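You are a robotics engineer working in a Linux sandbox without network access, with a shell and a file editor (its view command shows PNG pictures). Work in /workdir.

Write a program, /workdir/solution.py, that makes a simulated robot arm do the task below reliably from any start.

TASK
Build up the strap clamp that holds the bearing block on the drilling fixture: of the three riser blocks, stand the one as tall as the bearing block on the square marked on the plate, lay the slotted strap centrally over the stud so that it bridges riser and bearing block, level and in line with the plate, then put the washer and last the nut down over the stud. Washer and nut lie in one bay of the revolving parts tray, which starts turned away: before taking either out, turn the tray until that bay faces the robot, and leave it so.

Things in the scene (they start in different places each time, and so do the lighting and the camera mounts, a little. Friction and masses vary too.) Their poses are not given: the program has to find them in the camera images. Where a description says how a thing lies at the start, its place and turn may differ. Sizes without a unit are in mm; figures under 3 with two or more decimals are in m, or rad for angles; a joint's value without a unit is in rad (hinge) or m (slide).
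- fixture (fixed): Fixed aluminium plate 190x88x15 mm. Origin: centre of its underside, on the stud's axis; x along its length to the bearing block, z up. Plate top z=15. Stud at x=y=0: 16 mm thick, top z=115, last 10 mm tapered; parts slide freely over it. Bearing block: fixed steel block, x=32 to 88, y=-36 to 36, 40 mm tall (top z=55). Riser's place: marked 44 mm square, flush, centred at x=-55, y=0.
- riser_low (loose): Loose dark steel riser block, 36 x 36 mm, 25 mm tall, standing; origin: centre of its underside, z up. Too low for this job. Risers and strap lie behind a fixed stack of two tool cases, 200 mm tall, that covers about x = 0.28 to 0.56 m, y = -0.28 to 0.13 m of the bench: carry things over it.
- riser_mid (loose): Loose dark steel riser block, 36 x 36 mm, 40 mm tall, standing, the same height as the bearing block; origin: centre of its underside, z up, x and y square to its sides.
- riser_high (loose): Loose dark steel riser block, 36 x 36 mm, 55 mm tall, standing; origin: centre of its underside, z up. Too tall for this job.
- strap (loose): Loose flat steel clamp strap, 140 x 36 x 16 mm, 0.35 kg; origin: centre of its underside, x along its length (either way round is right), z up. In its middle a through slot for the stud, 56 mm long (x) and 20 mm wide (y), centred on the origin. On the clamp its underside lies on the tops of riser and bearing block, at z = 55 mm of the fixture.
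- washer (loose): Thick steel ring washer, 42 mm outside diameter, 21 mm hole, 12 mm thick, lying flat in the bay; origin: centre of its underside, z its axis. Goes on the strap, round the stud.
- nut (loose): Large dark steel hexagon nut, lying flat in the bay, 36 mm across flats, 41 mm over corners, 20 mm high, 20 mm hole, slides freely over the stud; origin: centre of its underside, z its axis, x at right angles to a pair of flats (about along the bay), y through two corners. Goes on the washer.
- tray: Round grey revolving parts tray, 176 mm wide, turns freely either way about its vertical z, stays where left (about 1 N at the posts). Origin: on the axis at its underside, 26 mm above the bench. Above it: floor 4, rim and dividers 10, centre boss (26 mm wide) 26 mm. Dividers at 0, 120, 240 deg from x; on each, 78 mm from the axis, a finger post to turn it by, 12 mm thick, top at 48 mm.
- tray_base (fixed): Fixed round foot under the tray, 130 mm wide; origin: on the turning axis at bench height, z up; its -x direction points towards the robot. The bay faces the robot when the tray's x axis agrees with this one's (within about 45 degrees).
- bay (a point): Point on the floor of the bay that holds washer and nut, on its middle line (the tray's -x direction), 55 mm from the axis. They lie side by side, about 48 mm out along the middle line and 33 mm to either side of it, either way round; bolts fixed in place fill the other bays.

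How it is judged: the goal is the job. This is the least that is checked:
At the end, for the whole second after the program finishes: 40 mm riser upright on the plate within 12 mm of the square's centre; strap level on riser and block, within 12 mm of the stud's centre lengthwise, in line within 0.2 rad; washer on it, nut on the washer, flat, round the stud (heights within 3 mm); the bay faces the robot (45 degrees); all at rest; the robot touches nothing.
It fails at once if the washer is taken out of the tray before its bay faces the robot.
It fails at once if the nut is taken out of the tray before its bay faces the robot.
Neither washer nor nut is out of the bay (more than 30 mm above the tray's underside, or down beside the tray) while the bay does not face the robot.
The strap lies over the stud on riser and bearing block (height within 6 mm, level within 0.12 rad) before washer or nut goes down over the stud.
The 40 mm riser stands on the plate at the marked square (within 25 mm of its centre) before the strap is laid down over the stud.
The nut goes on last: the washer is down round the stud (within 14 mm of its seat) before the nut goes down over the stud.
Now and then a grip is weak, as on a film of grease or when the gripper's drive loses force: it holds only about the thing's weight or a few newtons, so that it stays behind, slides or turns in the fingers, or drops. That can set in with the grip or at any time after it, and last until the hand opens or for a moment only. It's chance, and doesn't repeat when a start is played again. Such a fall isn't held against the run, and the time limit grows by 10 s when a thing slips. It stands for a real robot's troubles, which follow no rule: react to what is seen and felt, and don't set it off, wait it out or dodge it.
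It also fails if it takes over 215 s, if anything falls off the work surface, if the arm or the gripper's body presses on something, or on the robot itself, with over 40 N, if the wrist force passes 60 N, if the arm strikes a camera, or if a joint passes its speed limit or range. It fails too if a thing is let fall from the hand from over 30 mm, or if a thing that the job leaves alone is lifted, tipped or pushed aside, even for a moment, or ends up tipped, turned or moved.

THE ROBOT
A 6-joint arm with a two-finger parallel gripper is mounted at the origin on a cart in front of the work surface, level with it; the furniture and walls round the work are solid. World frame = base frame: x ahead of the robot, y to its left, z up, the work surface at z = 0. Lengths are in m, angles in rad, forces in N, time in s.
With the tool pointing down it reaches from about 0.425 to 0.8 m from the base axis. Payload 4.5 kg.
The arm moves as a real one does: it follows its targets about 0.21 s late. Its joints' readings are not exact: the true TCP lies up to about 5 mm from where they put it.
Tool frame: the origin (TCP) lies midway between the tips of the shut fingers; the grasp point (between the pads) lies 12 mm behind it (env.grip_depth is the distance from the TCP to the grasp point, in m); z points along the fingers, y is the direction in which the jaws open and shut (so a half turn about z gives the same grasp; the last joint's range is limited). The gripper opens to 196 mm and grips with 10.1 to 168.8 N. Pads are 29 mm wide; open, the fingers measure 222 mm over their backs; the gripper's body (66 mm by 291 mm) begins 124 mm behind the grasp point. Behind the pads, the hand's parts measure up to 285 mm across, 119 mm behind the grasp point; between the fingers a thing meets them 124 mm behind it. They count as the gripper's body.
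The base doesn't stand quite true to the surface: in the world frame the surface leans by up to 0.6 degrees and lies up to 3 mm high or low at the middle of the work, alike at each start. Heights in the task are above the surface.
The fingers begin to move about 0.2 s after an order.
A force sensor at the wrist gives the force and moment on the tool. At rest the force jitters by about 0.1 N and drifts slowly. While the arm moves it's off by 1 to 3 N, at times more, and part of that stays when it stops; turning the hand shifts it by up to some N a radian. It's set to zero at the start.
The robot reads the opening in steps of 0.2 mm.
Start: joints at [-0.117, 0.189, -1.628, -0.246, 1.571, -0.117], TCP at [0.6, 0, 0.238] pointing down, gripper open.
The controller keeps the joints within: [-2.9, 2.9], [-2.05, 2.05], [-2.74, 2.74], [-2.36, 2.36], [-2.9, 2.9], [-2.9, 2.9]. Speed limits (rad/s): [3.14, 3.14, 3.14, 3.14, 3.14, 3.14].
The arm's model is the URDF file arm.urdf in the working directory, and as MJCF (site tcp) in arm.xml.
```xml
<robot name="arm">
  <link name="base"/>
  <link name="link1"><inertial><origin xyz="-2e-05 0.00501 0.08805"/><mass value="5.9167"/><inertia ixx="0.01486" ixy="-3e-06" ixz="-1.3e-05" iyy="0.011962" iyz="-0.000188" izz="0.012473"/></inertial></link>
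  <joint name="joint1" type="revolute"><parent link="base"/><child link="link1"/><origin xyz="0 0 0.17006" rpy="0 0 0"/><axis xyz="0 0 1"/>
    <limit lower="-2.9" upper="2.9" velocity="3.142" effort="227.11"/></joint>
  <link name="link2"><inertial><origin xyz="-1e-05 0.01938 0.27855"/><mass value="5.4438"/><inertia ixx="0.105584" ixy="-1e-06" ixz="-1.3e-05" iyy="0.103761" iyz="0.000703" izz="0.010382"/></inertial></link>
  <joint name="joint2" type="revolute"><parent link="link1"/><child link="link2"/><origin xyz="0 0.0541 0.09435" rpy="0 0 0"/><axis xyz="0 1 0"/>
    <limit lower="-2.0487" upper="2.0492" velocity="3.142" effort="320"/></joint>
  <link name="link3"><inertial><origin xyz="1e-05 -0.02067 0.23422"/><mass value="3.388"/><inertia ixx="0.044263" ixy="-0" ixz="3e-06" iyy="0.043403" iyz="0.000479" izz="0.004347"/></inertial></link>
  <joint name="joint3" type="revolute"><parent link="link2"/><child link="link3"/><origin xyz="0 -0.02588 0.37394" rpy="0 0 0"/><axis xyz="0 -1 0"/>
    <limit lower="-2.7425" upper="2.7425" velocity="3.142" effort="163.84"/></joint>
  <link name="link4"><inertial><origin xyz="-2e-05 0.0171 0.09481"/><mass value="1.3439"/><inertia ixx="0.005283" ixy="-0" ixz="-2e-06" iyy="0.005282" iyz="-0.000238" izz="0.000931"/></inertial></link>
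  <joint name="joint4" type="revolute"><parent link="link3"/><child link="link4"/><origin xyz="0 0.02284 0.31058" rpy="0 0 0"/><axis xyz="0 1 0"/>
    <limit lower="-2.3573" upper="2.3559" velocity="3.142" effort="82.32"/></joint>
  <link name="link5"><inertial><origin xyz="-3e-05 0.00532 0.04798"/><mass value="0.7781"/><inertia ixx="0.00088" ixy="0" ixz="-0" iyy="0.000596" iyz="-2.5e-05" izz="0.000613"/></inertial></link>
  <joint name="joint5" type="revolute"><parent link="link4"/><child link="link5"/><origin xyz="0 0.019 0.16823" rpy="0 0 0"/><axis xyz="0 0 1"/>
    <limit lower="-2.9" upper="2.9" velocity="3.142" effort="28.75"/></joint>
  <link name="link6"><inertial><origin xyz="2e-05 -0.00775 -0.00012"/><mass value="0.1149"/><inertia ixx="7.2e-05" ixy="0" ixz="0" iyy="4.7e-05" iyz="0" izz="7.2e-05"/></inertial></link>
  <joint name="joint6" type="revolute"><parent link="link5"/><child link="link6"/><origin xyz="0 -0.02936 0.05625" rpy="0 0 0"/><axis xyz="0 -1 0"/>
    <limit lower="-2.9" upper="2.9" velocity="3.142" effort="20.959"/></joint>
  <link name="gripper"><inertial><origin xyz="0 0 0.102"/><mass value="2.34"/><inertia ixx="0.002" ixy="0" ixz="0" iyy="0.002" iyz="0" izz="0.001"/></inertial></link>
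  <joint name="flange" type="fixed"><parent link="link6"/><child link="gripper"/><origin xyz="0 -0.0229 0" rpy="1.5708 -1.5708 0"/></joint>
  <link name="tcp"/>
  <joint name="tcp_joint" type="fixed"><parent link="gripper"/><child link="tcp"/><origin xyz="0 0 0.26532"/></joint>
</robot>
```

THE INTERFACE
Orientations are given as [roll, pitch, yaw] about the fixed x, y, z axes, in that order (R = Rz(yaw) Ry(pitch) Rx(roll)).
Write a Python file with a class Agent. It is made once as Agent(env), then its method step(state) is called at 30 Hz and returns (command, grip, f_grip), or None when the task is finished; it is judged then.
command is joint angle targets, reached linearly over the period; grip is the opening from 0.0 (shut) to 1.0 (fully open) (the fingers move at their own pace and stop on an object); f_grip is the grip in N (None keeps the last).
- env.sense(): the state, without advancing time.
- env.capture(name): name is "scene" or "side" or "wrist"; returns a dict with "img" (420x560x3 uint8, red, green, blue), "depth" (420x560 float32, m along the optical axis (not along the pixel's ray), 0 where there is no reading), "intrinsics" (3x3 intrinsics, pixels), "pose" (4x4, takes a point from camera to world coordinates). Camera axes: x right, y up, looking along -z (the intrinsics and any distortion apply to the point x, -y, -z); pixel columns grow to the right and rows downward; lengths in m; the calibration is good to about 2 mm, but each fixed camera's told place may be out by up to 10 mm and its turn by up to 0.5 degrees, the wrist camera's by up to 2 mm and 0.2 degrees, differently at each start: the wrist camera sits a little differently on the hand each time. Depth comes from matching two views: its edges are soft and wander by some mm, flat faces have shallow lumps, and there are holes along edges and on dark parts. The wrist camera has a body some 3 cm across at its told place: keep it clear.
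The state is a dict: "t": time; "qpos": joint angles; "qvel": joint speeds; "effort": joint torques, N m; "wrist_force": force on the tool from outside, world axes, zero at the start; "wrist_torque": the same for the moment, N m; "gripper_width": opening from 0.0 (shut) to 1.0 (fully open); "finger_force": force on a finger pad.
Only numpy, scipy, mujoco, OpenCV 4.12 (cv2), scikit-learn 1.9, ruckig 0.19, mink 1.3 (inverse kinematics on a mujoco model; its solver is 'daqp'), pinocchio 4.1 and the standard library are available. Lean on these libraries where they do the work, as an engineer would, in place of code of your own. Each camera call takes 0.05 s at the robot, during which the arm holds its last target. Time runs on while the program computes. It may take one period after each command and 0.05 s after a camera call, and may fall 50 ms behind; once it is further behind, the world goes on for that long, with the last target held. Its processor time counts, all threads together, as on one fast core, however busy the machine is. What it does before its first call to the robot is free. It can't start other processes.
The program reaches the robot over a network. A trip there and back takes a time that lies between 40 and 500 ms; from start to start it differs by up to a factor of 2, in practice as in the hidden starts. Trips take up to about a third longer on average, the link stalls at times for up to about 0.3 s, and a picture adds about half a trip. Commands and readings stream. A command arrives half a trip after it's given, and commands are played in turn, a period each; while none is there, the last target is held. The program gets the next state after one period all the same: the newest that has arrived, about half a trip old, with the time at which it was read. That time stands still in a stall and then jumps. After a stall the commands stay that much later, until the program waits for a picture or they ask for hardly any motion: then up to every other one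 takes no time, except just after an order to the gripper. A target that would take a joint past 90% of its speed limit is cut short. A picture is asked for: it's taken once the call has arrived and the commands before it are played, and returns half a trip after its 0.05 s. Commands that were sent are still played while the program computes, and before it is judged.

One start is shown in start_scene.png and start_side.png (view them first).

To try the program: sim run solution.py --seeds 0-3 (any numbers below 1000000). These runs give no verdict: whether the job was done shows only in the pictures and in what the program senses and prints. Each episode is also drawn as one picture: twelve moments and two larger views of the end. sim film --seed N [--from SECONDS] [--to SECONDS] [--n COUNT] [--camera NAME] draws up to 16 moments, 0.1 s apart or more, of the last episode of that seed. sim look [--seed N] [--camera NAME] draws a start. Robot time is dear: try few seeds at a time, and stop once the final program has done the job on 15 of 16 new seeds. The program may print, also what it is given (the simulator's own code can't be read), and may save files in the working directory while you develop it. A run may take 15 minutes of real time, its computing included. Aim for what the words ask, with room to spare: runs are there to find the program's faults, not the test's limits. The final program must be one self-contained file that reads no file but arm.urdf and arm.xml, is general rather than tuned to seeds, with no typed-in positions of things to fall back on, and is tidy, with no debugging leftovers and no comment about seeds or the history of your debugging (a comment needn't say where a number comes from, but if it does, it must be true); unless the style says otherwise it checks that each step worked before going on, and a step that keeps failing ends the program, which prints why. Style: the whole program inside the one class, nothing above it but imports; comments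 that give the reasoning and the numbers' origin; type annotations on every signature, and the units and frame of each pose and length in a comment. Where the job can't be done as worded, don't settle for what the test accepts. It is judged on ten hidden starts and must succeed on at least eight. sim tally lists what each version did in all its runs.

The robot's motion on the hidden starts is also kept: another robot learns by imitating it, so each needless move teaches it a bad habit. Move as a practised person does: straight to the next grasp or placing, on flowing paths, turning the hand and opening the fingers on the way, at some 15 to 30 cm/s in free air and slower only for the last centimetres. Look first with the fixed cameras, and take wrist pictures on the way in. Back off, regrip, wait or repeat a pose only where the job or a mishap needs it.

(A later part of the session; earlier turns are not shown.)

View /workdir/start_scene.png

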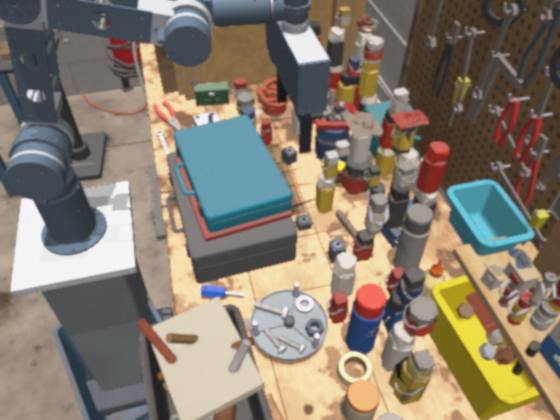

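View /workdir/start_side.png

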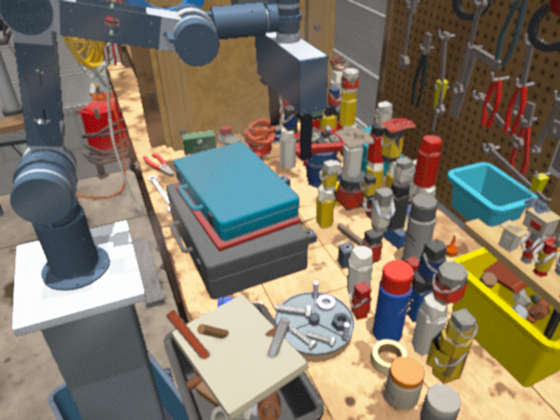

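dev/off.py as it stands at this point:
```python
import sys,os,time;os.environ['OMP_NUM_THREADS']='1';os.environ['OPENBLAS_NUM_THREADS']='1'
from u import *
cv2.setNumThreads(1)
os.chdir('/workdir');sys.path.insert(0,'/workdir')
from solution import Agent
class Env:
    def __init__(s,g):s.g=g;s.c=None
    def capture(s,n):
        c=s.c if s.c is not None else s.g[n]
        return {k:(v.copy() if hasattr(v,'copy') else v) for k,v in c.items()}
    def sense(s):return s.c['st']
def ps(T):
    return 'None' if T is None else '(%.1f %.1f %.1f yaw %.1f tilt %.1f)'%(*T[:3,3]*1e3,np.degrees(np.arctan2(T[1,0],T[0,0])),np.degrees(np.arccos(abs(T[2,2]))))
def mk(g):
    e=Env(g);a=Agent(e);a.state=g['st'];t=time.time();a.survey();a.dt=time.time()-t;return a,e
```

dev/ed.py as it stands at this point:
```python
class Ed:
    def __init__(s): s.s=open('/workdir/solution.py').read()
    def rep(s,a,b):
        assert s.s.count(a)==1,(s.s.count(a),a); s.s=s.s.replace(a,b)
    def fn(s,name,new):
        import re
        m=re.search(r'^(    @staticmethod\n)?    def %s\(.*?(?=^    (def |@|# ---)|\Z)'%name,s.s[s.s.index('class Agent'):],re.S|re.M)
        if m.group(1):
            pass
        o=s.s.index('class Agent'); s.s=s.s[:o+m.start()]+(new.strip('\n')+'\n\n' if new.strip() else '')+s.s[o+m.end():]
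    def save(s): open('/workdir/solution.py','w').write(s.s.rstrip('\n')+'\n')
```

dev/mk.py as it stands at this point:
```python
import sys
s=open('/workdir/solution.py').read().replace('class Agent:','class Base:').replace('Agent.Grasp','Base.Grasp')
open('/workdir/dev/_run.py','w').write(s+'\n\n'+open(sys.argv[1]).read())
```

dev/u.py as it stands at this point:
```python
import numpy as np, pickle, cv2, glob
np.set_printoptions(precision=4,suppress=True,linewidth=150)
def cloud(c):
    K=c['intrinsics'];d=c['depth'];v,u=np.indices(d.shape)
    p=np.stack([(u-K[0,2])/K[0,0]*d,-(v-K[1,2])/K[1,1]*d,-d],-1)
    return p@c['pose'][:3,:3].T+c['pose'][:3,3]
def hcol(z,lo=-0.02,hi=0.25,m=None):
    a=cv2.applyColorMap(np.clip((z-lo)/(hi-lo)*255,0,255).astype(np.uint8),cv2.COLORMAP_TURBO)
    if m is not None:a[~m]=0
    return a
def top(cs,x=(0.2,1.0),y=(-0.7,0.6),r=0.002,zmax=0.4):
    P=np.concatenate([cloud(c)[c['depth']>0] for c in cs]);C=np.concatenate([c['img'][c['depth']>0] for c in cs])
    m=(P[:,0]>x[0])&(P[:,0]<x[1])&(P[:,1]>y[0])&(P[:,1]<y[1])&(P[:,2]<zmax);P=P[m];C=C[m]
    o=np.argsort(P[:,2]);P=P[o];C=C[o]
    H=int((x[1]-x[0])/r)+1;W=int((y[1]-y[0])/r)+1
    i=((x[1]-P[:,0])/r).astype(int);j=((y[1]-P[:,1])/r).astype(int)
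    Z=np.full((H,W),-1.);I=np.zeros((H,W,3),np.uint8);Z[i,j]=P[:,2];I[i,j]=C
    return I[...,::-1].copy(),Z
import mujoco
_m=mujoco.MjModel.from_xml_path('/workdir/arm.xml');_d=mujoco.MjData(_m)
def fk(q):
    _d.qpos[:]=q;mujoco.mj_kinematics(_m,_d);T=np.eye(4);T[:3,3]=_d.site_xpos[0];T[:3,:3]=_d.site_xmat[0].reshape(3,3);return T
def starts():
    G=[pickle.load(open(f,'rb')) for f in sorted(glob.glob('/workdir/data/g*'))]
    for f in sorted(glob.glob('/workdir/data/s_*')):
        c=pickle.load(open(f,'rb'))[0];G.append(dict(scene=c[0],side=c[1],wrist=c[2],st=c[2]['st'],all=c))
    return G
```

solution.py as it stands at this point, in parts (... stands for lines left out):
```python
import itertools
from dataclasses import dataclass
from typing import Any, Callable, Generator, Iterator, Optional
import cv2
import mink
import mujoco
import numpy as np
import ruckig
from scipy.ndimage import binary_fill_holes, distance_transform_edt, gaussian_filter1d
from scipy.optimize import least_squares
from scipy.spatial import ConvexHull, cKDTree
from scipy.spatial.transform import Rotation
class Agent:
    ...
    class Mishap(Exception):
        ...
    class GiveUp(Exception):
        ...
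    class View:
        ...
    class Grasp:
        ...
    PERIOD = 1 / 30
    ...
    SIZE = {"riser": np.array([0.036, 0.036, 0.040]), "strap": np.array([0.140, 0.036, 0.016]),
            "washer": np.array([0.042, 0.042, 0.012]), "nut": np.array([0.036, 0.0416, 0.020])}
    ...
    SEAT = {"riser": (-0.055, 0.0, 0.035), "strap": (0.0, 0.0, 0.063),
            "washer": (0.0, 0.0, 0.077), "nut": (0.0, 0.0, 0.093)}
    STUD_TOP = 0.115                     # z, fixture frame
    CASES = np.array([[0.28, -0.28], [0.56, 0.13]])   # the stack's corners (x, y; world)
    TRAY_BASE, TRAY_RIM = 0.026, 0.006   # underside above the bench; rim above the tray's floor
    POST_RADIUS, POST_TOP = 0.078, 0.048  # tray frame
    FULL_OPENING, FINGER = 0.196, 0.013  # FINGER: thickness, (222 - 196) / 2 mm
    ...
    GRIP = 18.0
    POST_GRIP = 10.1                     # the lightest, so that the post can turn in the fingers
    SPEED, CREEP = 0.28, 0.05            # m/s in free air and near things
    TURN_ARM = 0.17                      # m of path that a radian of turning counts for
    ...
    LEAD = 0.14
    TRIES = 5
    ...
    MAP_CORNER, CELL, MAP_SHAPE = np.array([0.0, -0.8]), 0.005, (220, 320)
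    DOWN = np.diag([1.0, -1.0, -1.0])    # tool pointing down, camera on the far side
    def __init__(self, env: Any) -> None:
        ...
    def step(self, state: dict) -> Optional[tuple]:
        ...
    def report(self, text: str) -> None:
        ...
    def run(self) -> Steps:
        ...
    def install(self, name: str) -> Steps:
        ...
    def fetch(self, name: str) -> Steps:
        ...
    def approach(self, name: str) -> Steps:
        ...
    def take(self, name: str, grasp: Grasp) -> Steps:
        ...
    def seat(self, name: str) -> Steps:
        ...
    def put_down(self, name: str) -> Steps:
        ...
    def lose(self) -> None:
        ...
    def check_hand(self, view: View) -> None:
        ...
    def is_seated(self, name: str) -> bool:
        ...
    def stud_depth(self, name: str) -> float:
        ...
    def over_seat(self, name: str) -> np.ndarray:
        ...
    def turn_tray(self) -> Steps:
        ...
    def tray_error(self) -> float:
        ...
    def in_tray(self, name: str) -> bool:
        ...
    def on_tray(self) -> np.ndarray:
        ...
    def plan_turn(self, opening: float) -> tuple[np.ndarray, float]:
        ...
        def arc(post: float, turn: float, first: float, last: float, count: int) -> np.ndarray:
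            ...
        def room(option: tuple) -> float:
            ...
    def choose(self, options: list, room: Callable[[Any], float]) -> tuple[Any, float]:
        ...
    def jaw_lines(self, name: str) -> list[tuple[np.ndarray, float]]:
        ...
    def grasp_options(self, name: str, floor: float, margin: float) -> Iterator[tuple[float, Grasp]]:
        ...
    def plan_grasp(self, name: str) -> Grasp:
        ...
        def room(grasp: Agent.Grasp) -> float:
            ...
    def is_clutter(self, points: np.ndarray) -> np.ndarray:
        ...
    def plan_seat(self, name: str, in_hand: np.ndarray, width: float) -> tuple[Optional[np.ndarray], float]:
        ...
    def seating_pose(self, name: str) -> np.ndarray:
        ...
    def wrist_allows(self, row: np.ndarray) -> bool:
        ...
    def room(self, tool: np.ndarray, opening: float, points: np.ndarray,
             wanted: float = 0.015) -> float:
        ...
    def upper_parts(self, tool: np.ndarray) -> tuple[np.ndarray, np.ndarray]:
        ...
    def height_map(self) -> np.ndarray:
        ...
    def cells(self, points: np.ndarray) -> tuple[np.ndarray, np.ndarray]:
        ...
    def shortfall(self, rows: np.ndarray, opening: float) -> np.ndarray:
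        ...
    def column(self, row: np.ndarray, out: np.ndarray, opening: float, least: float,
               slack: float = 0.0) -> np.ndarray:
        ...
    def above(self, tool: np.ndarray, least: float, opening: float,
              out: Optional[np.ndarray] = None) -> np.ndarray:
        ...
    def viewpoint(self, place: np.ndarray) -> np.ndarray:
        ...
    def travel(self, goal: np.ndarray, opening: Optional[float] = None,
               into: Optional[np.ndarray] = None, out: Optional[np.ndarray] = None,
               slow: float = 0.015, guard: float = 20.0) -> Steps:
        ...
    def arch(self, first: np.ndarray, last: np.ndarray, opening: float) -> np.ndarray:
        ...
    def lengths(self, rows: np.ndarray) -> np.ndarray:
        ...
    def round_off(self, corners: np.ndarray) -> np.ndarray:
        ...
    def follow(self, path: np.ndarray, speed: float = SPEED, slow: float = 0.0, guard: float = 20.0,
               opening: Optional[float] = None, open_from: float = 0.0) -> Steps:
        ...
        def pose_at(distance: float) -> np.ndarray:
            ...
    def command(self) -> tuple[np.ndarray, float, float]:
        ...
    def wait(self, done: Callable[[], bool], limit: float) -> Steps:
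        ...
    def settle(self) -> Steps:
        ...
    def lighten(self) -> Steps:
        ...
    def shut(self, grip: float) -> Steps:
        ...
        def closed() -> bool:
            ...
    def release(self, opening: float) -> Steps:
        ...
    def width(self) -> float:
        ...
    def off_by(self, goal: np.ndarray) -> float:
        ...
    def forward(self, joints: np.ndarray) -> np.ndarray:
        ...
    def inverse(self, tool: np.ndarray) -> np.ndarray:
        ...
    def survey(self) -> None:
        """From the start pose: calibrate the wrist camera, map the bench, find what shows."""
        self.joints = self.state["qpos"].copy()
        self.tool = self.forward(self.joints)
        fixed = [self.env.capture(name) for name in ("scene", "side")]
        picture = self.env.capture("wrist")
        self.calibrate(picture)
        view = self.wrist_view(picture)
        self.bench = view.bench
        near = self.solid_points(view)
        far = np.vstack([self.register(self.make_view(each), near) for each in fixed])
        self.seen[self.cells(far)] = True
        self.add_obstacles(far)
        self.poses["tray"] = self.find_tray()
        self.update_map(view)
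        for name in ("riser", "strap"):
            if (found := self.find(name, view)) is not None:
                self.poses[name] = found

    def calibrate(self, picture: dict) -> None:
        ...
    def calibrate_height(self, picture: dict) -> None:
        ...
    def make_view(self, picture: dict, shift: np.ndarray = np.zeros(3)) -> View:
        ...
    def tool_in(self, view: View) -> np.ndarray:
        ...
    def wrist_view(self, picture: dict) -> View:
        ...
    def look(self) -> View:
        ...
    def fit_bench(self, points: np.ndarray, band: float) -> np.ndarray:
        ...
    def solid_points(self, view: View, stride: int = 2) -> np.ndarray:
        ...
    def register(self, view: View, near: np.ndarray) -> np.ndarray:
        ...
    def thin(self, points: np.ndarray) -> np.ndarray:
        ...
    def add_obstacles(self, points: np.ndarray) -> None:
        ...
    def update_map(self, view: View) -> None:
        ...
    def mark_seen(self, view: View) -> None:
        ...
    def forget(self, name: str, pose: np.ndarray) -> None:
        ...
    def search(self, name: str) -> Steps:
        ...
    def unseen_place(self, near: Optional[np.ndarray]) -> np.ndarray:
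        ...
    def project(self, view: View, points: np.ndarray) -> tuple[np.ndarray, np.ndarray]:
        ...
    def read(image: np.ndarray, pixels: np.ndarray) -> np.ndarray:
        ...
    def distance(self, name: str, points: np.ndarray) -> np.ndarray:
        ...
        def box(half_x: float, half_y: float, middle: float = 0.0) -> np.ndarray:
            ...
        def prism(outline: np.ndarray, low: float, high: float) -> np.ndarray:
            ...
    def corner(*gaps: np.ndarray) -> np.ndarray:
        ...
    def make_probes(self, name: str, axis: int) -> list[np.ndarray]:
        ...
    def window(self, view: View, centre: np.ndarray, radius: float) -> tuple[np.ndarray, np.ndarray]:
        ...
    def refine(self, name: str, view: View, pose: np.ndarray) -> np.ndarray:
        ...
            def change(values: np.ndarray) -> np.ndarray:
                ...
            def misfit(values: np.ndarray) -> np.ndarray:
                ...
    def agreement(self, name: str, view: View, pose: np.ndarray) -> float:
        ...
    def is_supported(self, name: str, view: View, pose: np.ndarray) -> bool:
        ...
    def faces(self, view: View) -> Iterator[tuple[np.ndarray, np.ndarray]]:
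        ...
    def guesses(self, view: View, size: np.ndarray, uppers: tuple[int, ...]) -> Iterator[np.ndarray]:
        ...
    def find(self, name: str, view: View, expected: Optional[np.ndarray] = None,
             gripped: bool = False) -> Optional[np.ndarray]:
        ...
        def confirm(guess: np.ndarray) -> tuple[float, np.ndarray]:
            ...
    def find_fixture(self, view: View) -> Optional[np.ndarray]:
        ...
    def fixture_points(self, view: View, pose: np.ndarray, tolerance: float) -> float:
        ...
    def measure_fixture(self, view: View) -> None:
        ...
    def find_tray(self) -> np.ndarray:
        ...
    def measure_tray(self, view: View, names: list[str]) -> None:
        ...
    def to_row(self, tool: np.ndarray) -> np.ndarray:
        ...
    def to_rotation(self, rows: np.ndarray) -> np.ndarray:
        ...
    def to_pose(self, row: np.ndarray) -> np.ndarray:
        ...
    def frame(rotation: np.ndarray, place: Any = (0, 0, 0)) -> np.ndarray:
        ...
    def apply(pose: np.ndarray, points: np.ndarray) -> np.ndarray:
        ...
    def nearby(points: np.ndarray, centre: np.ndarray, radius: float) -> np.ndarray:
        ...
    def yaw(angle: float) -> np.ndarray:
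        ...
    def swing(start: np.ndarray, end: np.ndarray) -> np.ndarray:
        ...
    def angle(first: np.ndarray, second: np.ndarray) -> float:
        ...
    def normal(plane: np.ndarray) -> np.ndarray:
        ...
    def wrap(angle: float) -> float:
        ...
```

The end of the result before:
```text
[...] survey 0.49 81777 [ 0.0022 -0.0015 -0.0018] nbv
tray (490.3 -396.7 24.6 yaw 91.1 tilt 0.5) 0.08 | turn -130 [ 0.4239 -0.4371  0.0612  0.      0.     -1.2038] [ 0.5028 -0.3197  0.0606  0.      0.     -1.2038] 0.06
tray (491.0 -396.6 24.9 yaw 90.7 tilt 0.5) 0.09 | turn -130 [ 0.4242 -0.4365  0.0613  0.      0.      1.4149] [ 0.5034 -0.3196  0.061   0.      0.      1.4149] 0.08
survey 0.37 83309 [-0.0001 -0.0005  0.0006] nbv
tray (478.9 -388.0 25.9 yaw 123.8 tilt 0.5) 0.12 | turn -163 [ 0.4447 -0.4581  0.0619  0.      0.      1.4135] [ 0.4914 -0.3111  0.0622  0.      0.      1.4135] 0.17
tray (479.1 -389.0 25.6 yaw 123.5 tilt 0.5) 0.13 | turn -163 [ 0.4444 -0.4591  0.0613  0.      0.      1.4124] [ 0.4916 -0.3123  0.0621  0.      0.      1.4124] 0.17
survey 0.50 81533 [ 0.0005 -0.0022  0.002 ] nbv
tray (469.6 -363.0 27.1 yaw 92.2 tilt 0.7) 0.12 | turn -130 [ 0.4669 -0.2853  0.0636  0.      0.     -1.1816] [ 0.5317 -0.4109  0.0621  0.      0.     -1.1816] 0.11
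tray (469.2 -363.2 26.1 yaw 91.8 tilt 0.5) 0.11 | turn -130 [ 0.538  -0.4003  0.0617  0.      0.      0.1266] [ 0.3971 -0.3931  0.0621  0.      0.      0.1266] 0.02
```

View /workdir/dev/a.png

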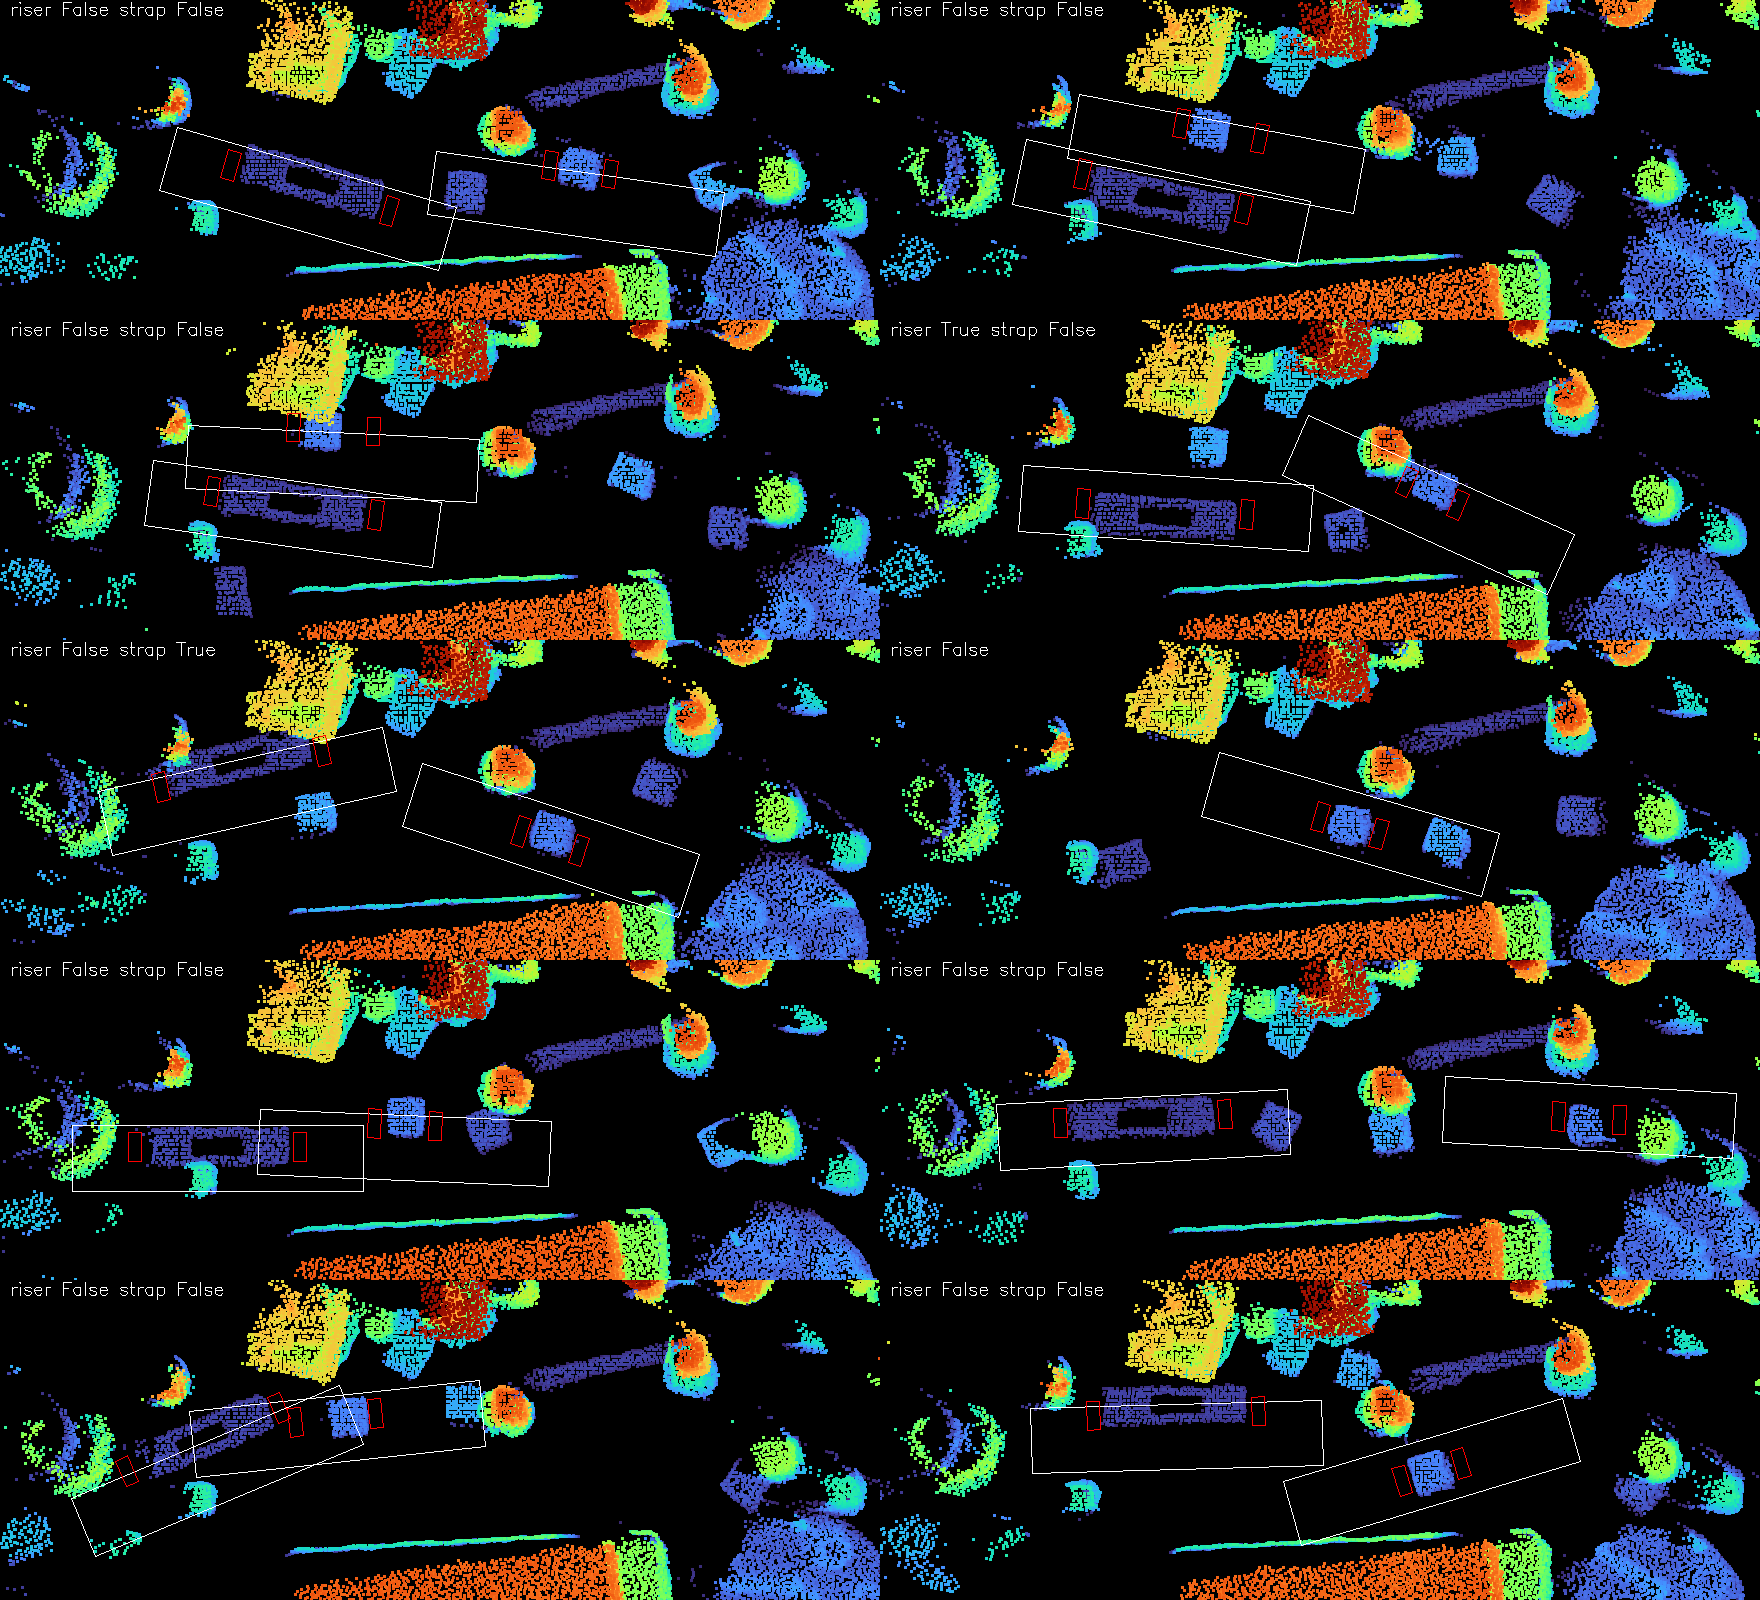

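```bash
cd /workdir/dev; cat > t4.py <<'E'
from off import *
for g in starts()[6:]:
    a,e=mk(g)
    W=[c for c in g['all'] if c['name']=='wrist'];Q=[]
    for c in W[1:]:
        e.c=c;a.state=c['st'];v=a.wrist_view(e.capture('wrist'));Q.append(v.points[v.depth>0])
    Q=np.vstack(Q);P=a.obstacles
    def ed(P):
        P=P[(P[:,2]>.185)&(P[:,2]<.21)&(P[:,0]<.575)&(P[:,1]<.15)&(P[:,1]>-.27)]
        f=lambda k,i,s:(s*np.sort(s*P[k,i])[-2]*1e3 if k.sum()>2 else np.nan)
        return np.array([f(abs(P[:,1]-y)<.006,0,1) for y in (.1,.05,0,-.05,-.1,-.15,-.18)]+[f(abs(P[:,0]-x)<.006,1,s) for s in (1,-1) for x in (.42,.5)]).round()
    print(ed(Q));print(ed(P));print()
E
python t4.py
```

```text
[513.  nan  nan  nan  nan  nan  nan 125. 133.  82.  92.]
[ 500.  502.  511.  515.  517.  529.  536.  117.  117. -206. -200.]

[514.  nan  nan  nan  nan  nan  nan 123. 132.  83.  94.]
[ 496.  504.  509.  516.  524.  529.  539.  108.  101. -213. -201.]

[514.  nan  nan  nan  nan  nan  nan 124. 133.  85.  95.]
[ 494.  502.  509.  516.  522.  533.  533.  112.   98. -209. -196.]

[514.  nan  nan  nan  nan  nan  nan 124. 134.  86.  97.]
[ 499.  505.  512.  517.  527.  531.  537.  115.  110. -207. -202.]
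```

```bash
cd /workdir/dev; python - <<'E'
from ed import Ed
e=Ed()
e.rep('''        self.add_obstacles(far)
''','''        self.add_obstacles(np.vstack([far, self.case_edge(far)]))
''')
e.rep('''    def thin(''','''    def case_edge(self, points: np.ndarray) -> np.ndarray:
        """Points (world) along the edge of the cases' top. The fixed cameras' soft edges take
        some 12 mm off it, compared with wrist pictures, so their outline is grown by that."""
        stack = points[np.all((points[:, :2] > self.CASES[0]) & (points[:, :2] < self.CASES[1]), axis=1)]
        top = stack[np.abs(stack[:, 2] - 0.2) < 0.01]
        if len(top) < 100:
            raise self.GiveUp("the fixed cameras do not show the cases")
        mask = np.zeros(self.MAP_SHAPE, np.uint8)
        mask[self.cells(top)] = 1
        mask = cv2.medianBlur(cv2.morphologyEx(mask, cv2.MORPH_CLOSE, np.ones((3, 3), np.uint8)), 5)
        middle, sides, turn = cv2.minAreaRect((np.argwhere(mask) * self.CELL).astype(np.float32))
        corners = cv2.boxPoints((middle, np.add(sides, 0.024), turn)) + self.MAP_CORNER
        edge = np.linspace(corners, np.roll(corners, 1, axis=0), 100).reshape(-1, 2)
        return np.column_stack([edge, edge @ self.bench[:2] + self.bench[2] + 0.2])

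    def thin(''')
e.save()
E
python t4.py
cat > log.py <<'E'
import pickle, os, time, traceback
def ps(T):
    return 'None' if T is None else '(%.1f %.1f %.1f y%.0f t%.1f)'%(*T[:3,3]*1e3,np.degrees(np.arctan2(T[1,0],T[0,0])),np.degrees(np.arccos(min(1,abs(T[2,2])))))
class Tap:
    def __init__(s,env,a): s.env=env;s.a=a
    def sense(s): return s.env.sense()
    def capture(s,n):
        c=s.env.capture(n);a=s.a
        a.caps.append(dict(c,name=n,st=a.state,held=a.held,in_hand=a.in_hand.copy(),poses={k:v.copy() for k,v in a.poses.items()},goal=a.tool.copy()));return c
class Logged(Base):
    def __init__(s,env):
        s.caps=[];s.log=[];s.lines=[];super().__init__(Tap(env,s))
    def note(s,t): s.lines.append('%6.1f %s'%(s.state['t'],t))
    def report(s,t): super().report(t);s.note('** '+t)
    def step(s,st):
        try:r=super().step(st)
        except Exception: traceback.print_exc(file=__import__('sys').stdout);r=None
        s.log.append((st,r,s.tool.copy(),s.held))
        if r is None:
            f=s.poses.get('fixture')
            if f is not None: print({k:ps(np.linalg.inv(f)@s.poses[k]) for k in s.SIZE if k in s.poses})
            name='r_%d_%d'%(time.time()%1e6,os.getpid());print(name)
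            pickle.dump((s.caps,s.log,s.lines),open('/workdir/data/%s.pkl'%name,'wb'))
            open('/workdir/data/%s.txt'%name,'w').write('\n'.join(s.lines)+'\n')
        return r
    def find(s,name,view,*a,**k):
        r=super().find(name,view,*a,**k)
        s.note('#%d find %s %s %s'%(len(s.caps)-1,name,ps(r),'' if r is None or name=='fixture' else '%.2f'%s.agreement(name,view,r)));return r
    def check_hand(s,v):
        b=s.in_hand.copy();super().check_hand(v);s.note('hand %s -> %s'%(ps(b),ps(s.in_hand)))
    def measure_fixture(s,v):
        super().measure_fixture(v);s.note('fixture '+ps(s.poses['fixture']))
    def measure_tray(s,v,n):
        super().measure_tray(v,n);s.note('tray %s err %.1f'%(ps(s.poses['tray']),np.degrees(s.tray_error())))
    def plan_grasp(s,n,*a):
        g=super().plan_grasp(n,*a);s.note('grasp %s open %.0f %s'%(ps(g.tool),g.opening*1e3,g.tight));return g
    def follow(s,path,*a,**k):
        i=len(s.log);t=s.state['t']
        r=yield from super().follow(path,*a,**k)
        F=np.array([l[0]['wrist_force'] for l in s.log[i:]] or [[0,0,0]])
        s.note('  move %.1fs to %s ok=%s Fmax %s w %.1f ff %.1f'%(s.state['t']-t,ps(s.tool),r,np.abs(F).max(0).round(1),s.width()*1e3,s.state['finger_force']));return r
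E
(cat log.py; echo "class Agent(Logged): pass") > plain.py
cd ..; python dev/mk.py dev/plain.py; sim run dev/_run.py --seeds 10-11; tail -n 100 data/r_*.txt
```

```text
[513.  nan  nan  nan  nan  nan  nan 125. 133.  82.  92.]
[ 514.  520.  526.  533.  540.  546.  551.  129.  138. -223. -213.]

[514.  nan  nan  nan  nan  nan  nan 123. 132.  83.  94.]
[ 512.  519.  526.  533.  541.  548.  552.  129.  140. -228. -216.]

[514.  nan  nan  nan  nan  nan  nan 124. 133.  85.  95.]
[ 520.  525.  529.  535.  540.  545.  548.  131.  140. -223. -215.]

[514.  nan  nan  nan  nan  nan  nan 124. 134.  86.  97.]
[ 518.  524.  530.  536.  541.  547.  551.  128.  137. -224. -215.]

seed 10: ran (45.23 s, 1.55 s of it while the program computed)
  peaks (forces smoothed over 0.04 s; joint_speed as a share of its limit): {'wrist_N': 25.44, 'joint_speed': 0.52}
  printed:
      11.6 s  riser is in place
      21.7 s  strap is in place
      30.8 s  tray turned by 160 degrees
      32.0 s  no grasp of the washer clears the clutter round it: going in by feel
      43.5 s  washer is in place
      43.5 s  nut: there is no room for the hand
      43.5 s  nut: there is no room for the hand
      43.5 s  nut: there is no room for the hand
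      43.5 s  nut: there is no room for the hand
      43.5 s  nut: there is no room for the hand
      43.5 s  giving up: the nut was not in place after 5 tries
    {'riser': '(-54.4 1.8 34.8 y-92 t0.2)', 'strap': '(0.0 0.2 62.2 y0 t0.1)', 'washer': '(0.8 1.2 76.3 y78 t0.2)', 'nut': '(-605.4 -63.1 38.7 y-129 t0.6)'}
    r_219174_1615
seed 11: stopped at 55.97 s: the arm or the gripper's body pressed on something with over 40 N (gripper body/arm wrist3 on fish_tape_c0) (55.97 s, 1.48 s of it while the program computed)
  peaks (forces smoothed over 0.04 s; joint_speed as a share of its limit): {'wrist_N': 45.41, 'joint_speed': 0.52}
  printed:
       8.8 s  riser is not made out in the hand; going by the grasp
      13.3 s  riser is in place
      23.3 s  strap is in place
      31.4 s  tray turned by -130 degrees
      41.9 s  washer is in place
      54.2 s  nut: it did not come to rest in its place
seed 10 drawn, picture: /workdir/pics/film_17_10.png
seed 11 drawn, picture: /workdir/pics/film_17_11.png
2 run
   0.0 #2 find riser (642.5 14.8 21.2 y88 t0.4) 0.82
   0.0 #2 find strap (613.2 202.6 10.4 y90 t0.4) 0.90
   0.0 grasp (635.2 15.1 16.8 y-2 t9.8) open 48 False
   2.1   move 2.1s to (616.5 15.2 125.2 y-2 t9.8) ok=True Fmax [0.8 1.5 3.2] w 76.4 ff 0.0
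   2.4 #3 find riser (642.5 14.3 20.6 y83 t0.4) 0.93
   2.4 grasp (643.3 14.2 16.2 y-7 t9.8) open 48 False
   3.7   move 1.3s to (643.3 14.2 16.2 y-7 t9.8) ok=True Fmax [1.  1.1 3.5] w 47.9 ff 0.0
   6.8   move 2.2s to (410.2 258.7 200.0 y-7 t0.0) ok=True Fmax [1.7 2.3 5.5] w 35.8 ff 18.0
   7.1 #4 find riser (413.7 258.0 206.1 y83 t10.5) 0.61
   7.1 hand (-0.0 0.0 -4.5 y-90 t10.0) -> (1.3 -1.5 -4.9 y-90 t10.0)
   7.1 #4 find fixture (443.8 296.4 1.5 y84 t0.2) 
   9.6   move 2.5s to (436.6 242.3 31.9 y-96 t10.0) ok=True Fmax [1.7 2.2 5. ] w 35.8 ff 18.0
  11.3   move 1.0s to (439.1 262.0 145.1 y-96 t10.0) ok=True Fmax [1.6 1.1 3. ] w 47.7 ff 0.0
  11.6 fixture (444.5 295.2 1.9 y84 t0.4)
  11.6 #5 find riser (437.5 241.4 36.6 y-8 t0.2) 0.98
  11.6 ** riser is in place
  11.6 grasp (612.5 202.6 14.0 y-0 t9.8) open 152 False
  13.7   move 2.0s to (588.8 201.6 151.9 y-0 t9.8) ok=True Fmax [1.4 1.5 2.4] w 152.1 ff 0.0
  14.0 #6 find strap (613.9 201.1 9.0 y91 t0.4) 0.99
  14.0 grasp (613.2 201.1 12.5 y1 t9.8) open 152 False
  15.4   move 1.4s to (613.2 201.1 12.5 y1 t9.8) ok=True Fmax [1.6 0.8 3.1] w 152.1 ff 0.0
  17.8   move 1.5s to (445.0 295.4 153.9 y-6 t9.6) ok=True Fmax [3.4 2.  5.9] w 139.4 ff 18.0
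  18.1 #7 find strap (448.5 294.7 150.6 y84 t0.7) 0.77
  18.1 hand (0.0 0.0 3.6 y-90 t10.0) -> (0.1 -0.8 3.1 y-90 t10.0)
  19.7   move 1.6s to (444.2 294.6 68.4 y-5 t9.6) ok=True Fmax [2.  1.9 6.4] w 139.4 ff 18.0
  21.3   move 0.9s to (426.0 296.5 176.8 y-5 t9.6) ok=True Fmax [1.2 1.  2.7] w 151.3 ff 0.0
  21.7 fixture (444.2 295.9 1.6 y84 t0.1)
  21.7 #8 find strap (444.7 295.3 64.1 y84 t0.3) 0.91
  21.7 ** strap is in place
  24.7   move 3.0s to (430.1 -362.2 200.0 y-5 t0.0) ok=True Fmax [1.6 2.8 2.6] w 26.0 ff 0.0
  25.0 #9 find washer (521.6 -354.5 34.6 y13 t0.8) 0.95
  25.0 #9 find nut (500.3 -417.8 38.6 y155 t0.8) 0.91
  25.0 tray (464.5 -370.1 26.0 y161 t0.5) err 160.1
  27.8   move 2.8s to (523.2 -319.0 62.4 y-99 t0.0) ok=True Fmax [1.8 2.  1.8] w 26.0 ff 0.0
  30.4   move 2.0s to (392.0 -399.0 61.8 y-64 t0.0) ok=True Fmax [9.8 8.1 9.3] w 11.6 ff 10.1
  30.8 ** tray turned by 160 degrees
  30.8 grasp (405.6 -365.6 36.1 y-67 t0.3) open 54 False
  31.7   move 0.9s to (404.4 -367.7 146.2 y-67 t0.3) ok=False Fmax [21.3  7.8 18.7] w 26.0 ff 0.0
  32.0 #10 find washer (407.4 -362.0 35.0 y173 t0.7) 1.00
  32.0 tray (465.3 -371.0 26.1 y-44 t1.0) err 5.5
  32.0 grasp (407.4 -362.0 36.5 y-82 t0.7) open 54 True
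  32.0 ** no grasp of the washer clears the clutter round it: going in by feel
  35.1   move 3.1s to (407.4 -362.0 36.5 y-82 t0.7) ok=True Fmax [1.7 1.8 4.2] w 54.1 ff 0.0
  39.7   move 3.6s to (444.6 295.7 154.6 y-81 t0.1) ok=True Fmax [2.6 2.9 3.5] w 41.0 ff 18.0
  40.1 #11 find washer (444.9 293.7 154.8 y98 t0.4) 0.58
  40.1 hand (0.0 0.0 1.5 y105 t0.0) -> (-0.3 -0.5 1.1 y-179 t0.0)
  41.5   move 1.4s to (444.0 295.4 80.2 y-80 t0.1) ok=True Fmax [1.4 1.5 3.3] w 41.0 ff 18.0
  43.2   move 0.9s to (444.2 295.3 190.2 y-80 t0.1) ok=True Fmax [1.  1.1 3. ] w 52.9 ff 0.0
  43.5 fixture (444.5 295.4 1.9 y84 t0.4)
  43.5 #12 find washer (443.9 296.2 78.3 y162 t0.2) 0.49
  43.5 ** washer is in place
  43.5 ** nut: there is no room for the hand
  43.5 ** nut: there is no room for the hand
  43.5 ** nut: there is no room for the hand
  43.5 ** nut: there is no room for the hand
  43.5 ** nut: there is no room for the hand
  43.5 ** giving up: the nut was not in place after 5 tries
```

View /workdir/pics/film_17_11.png

```bash
cd /workdir/dev; cat > caps.py <<'E'
import sys
from u import *
caps,log,lines=pickle.load(open(sorted(glob.glob('/workdir/data/r_*%s*.pkl'%sys.argv[1]))[-1],'rb'))
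idx=[int(i) for i in sys.argv[2:]] or range(2,len(caps))
ims=[]
for i in idx:
    im=caps[i]['img'][:310,:,::-1].copy();cv2.putText(im,'#%d t%.1f'%(i,caps[i]['st']['t']),(5,20),0,.7,(0,255,0),2);ims.append(im)
while len(ims)%3:ims.append(ims[0]*0)
cv2.imwrite('a.png',np.vstack([np.hstack(ims[i:i+3]) for i in range(0,len(ims),3)]))
E
python caps.py 1615; sim film --seed 11 --from 50 --to 56 --n 12 --camera wrist
```

View /workdir/dev/a.png

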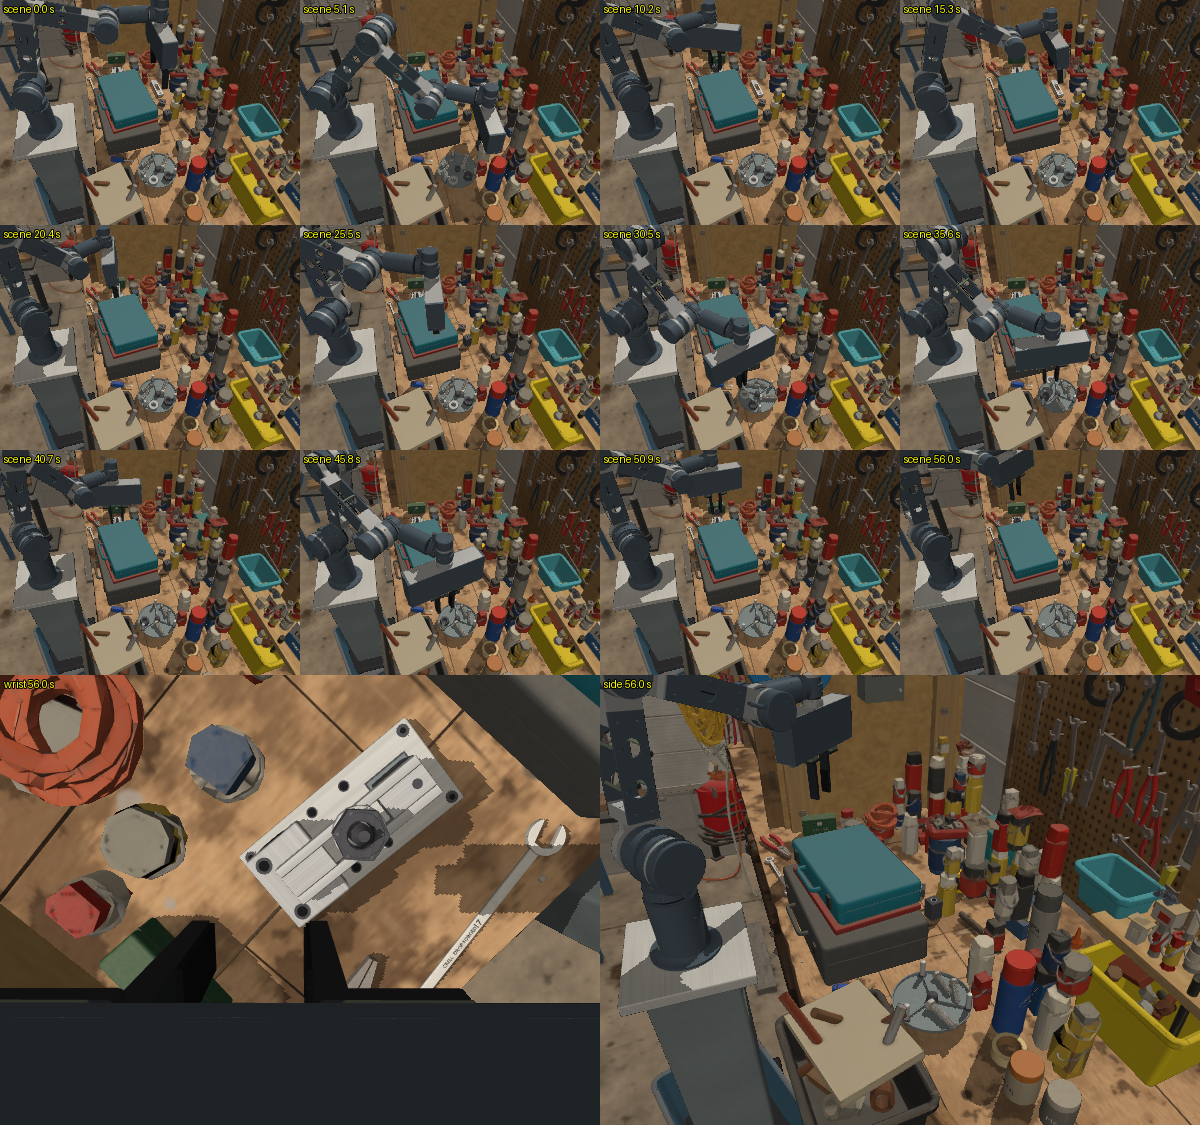

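```text
picture: /workdir/dev/pics/part_0_11.png
```

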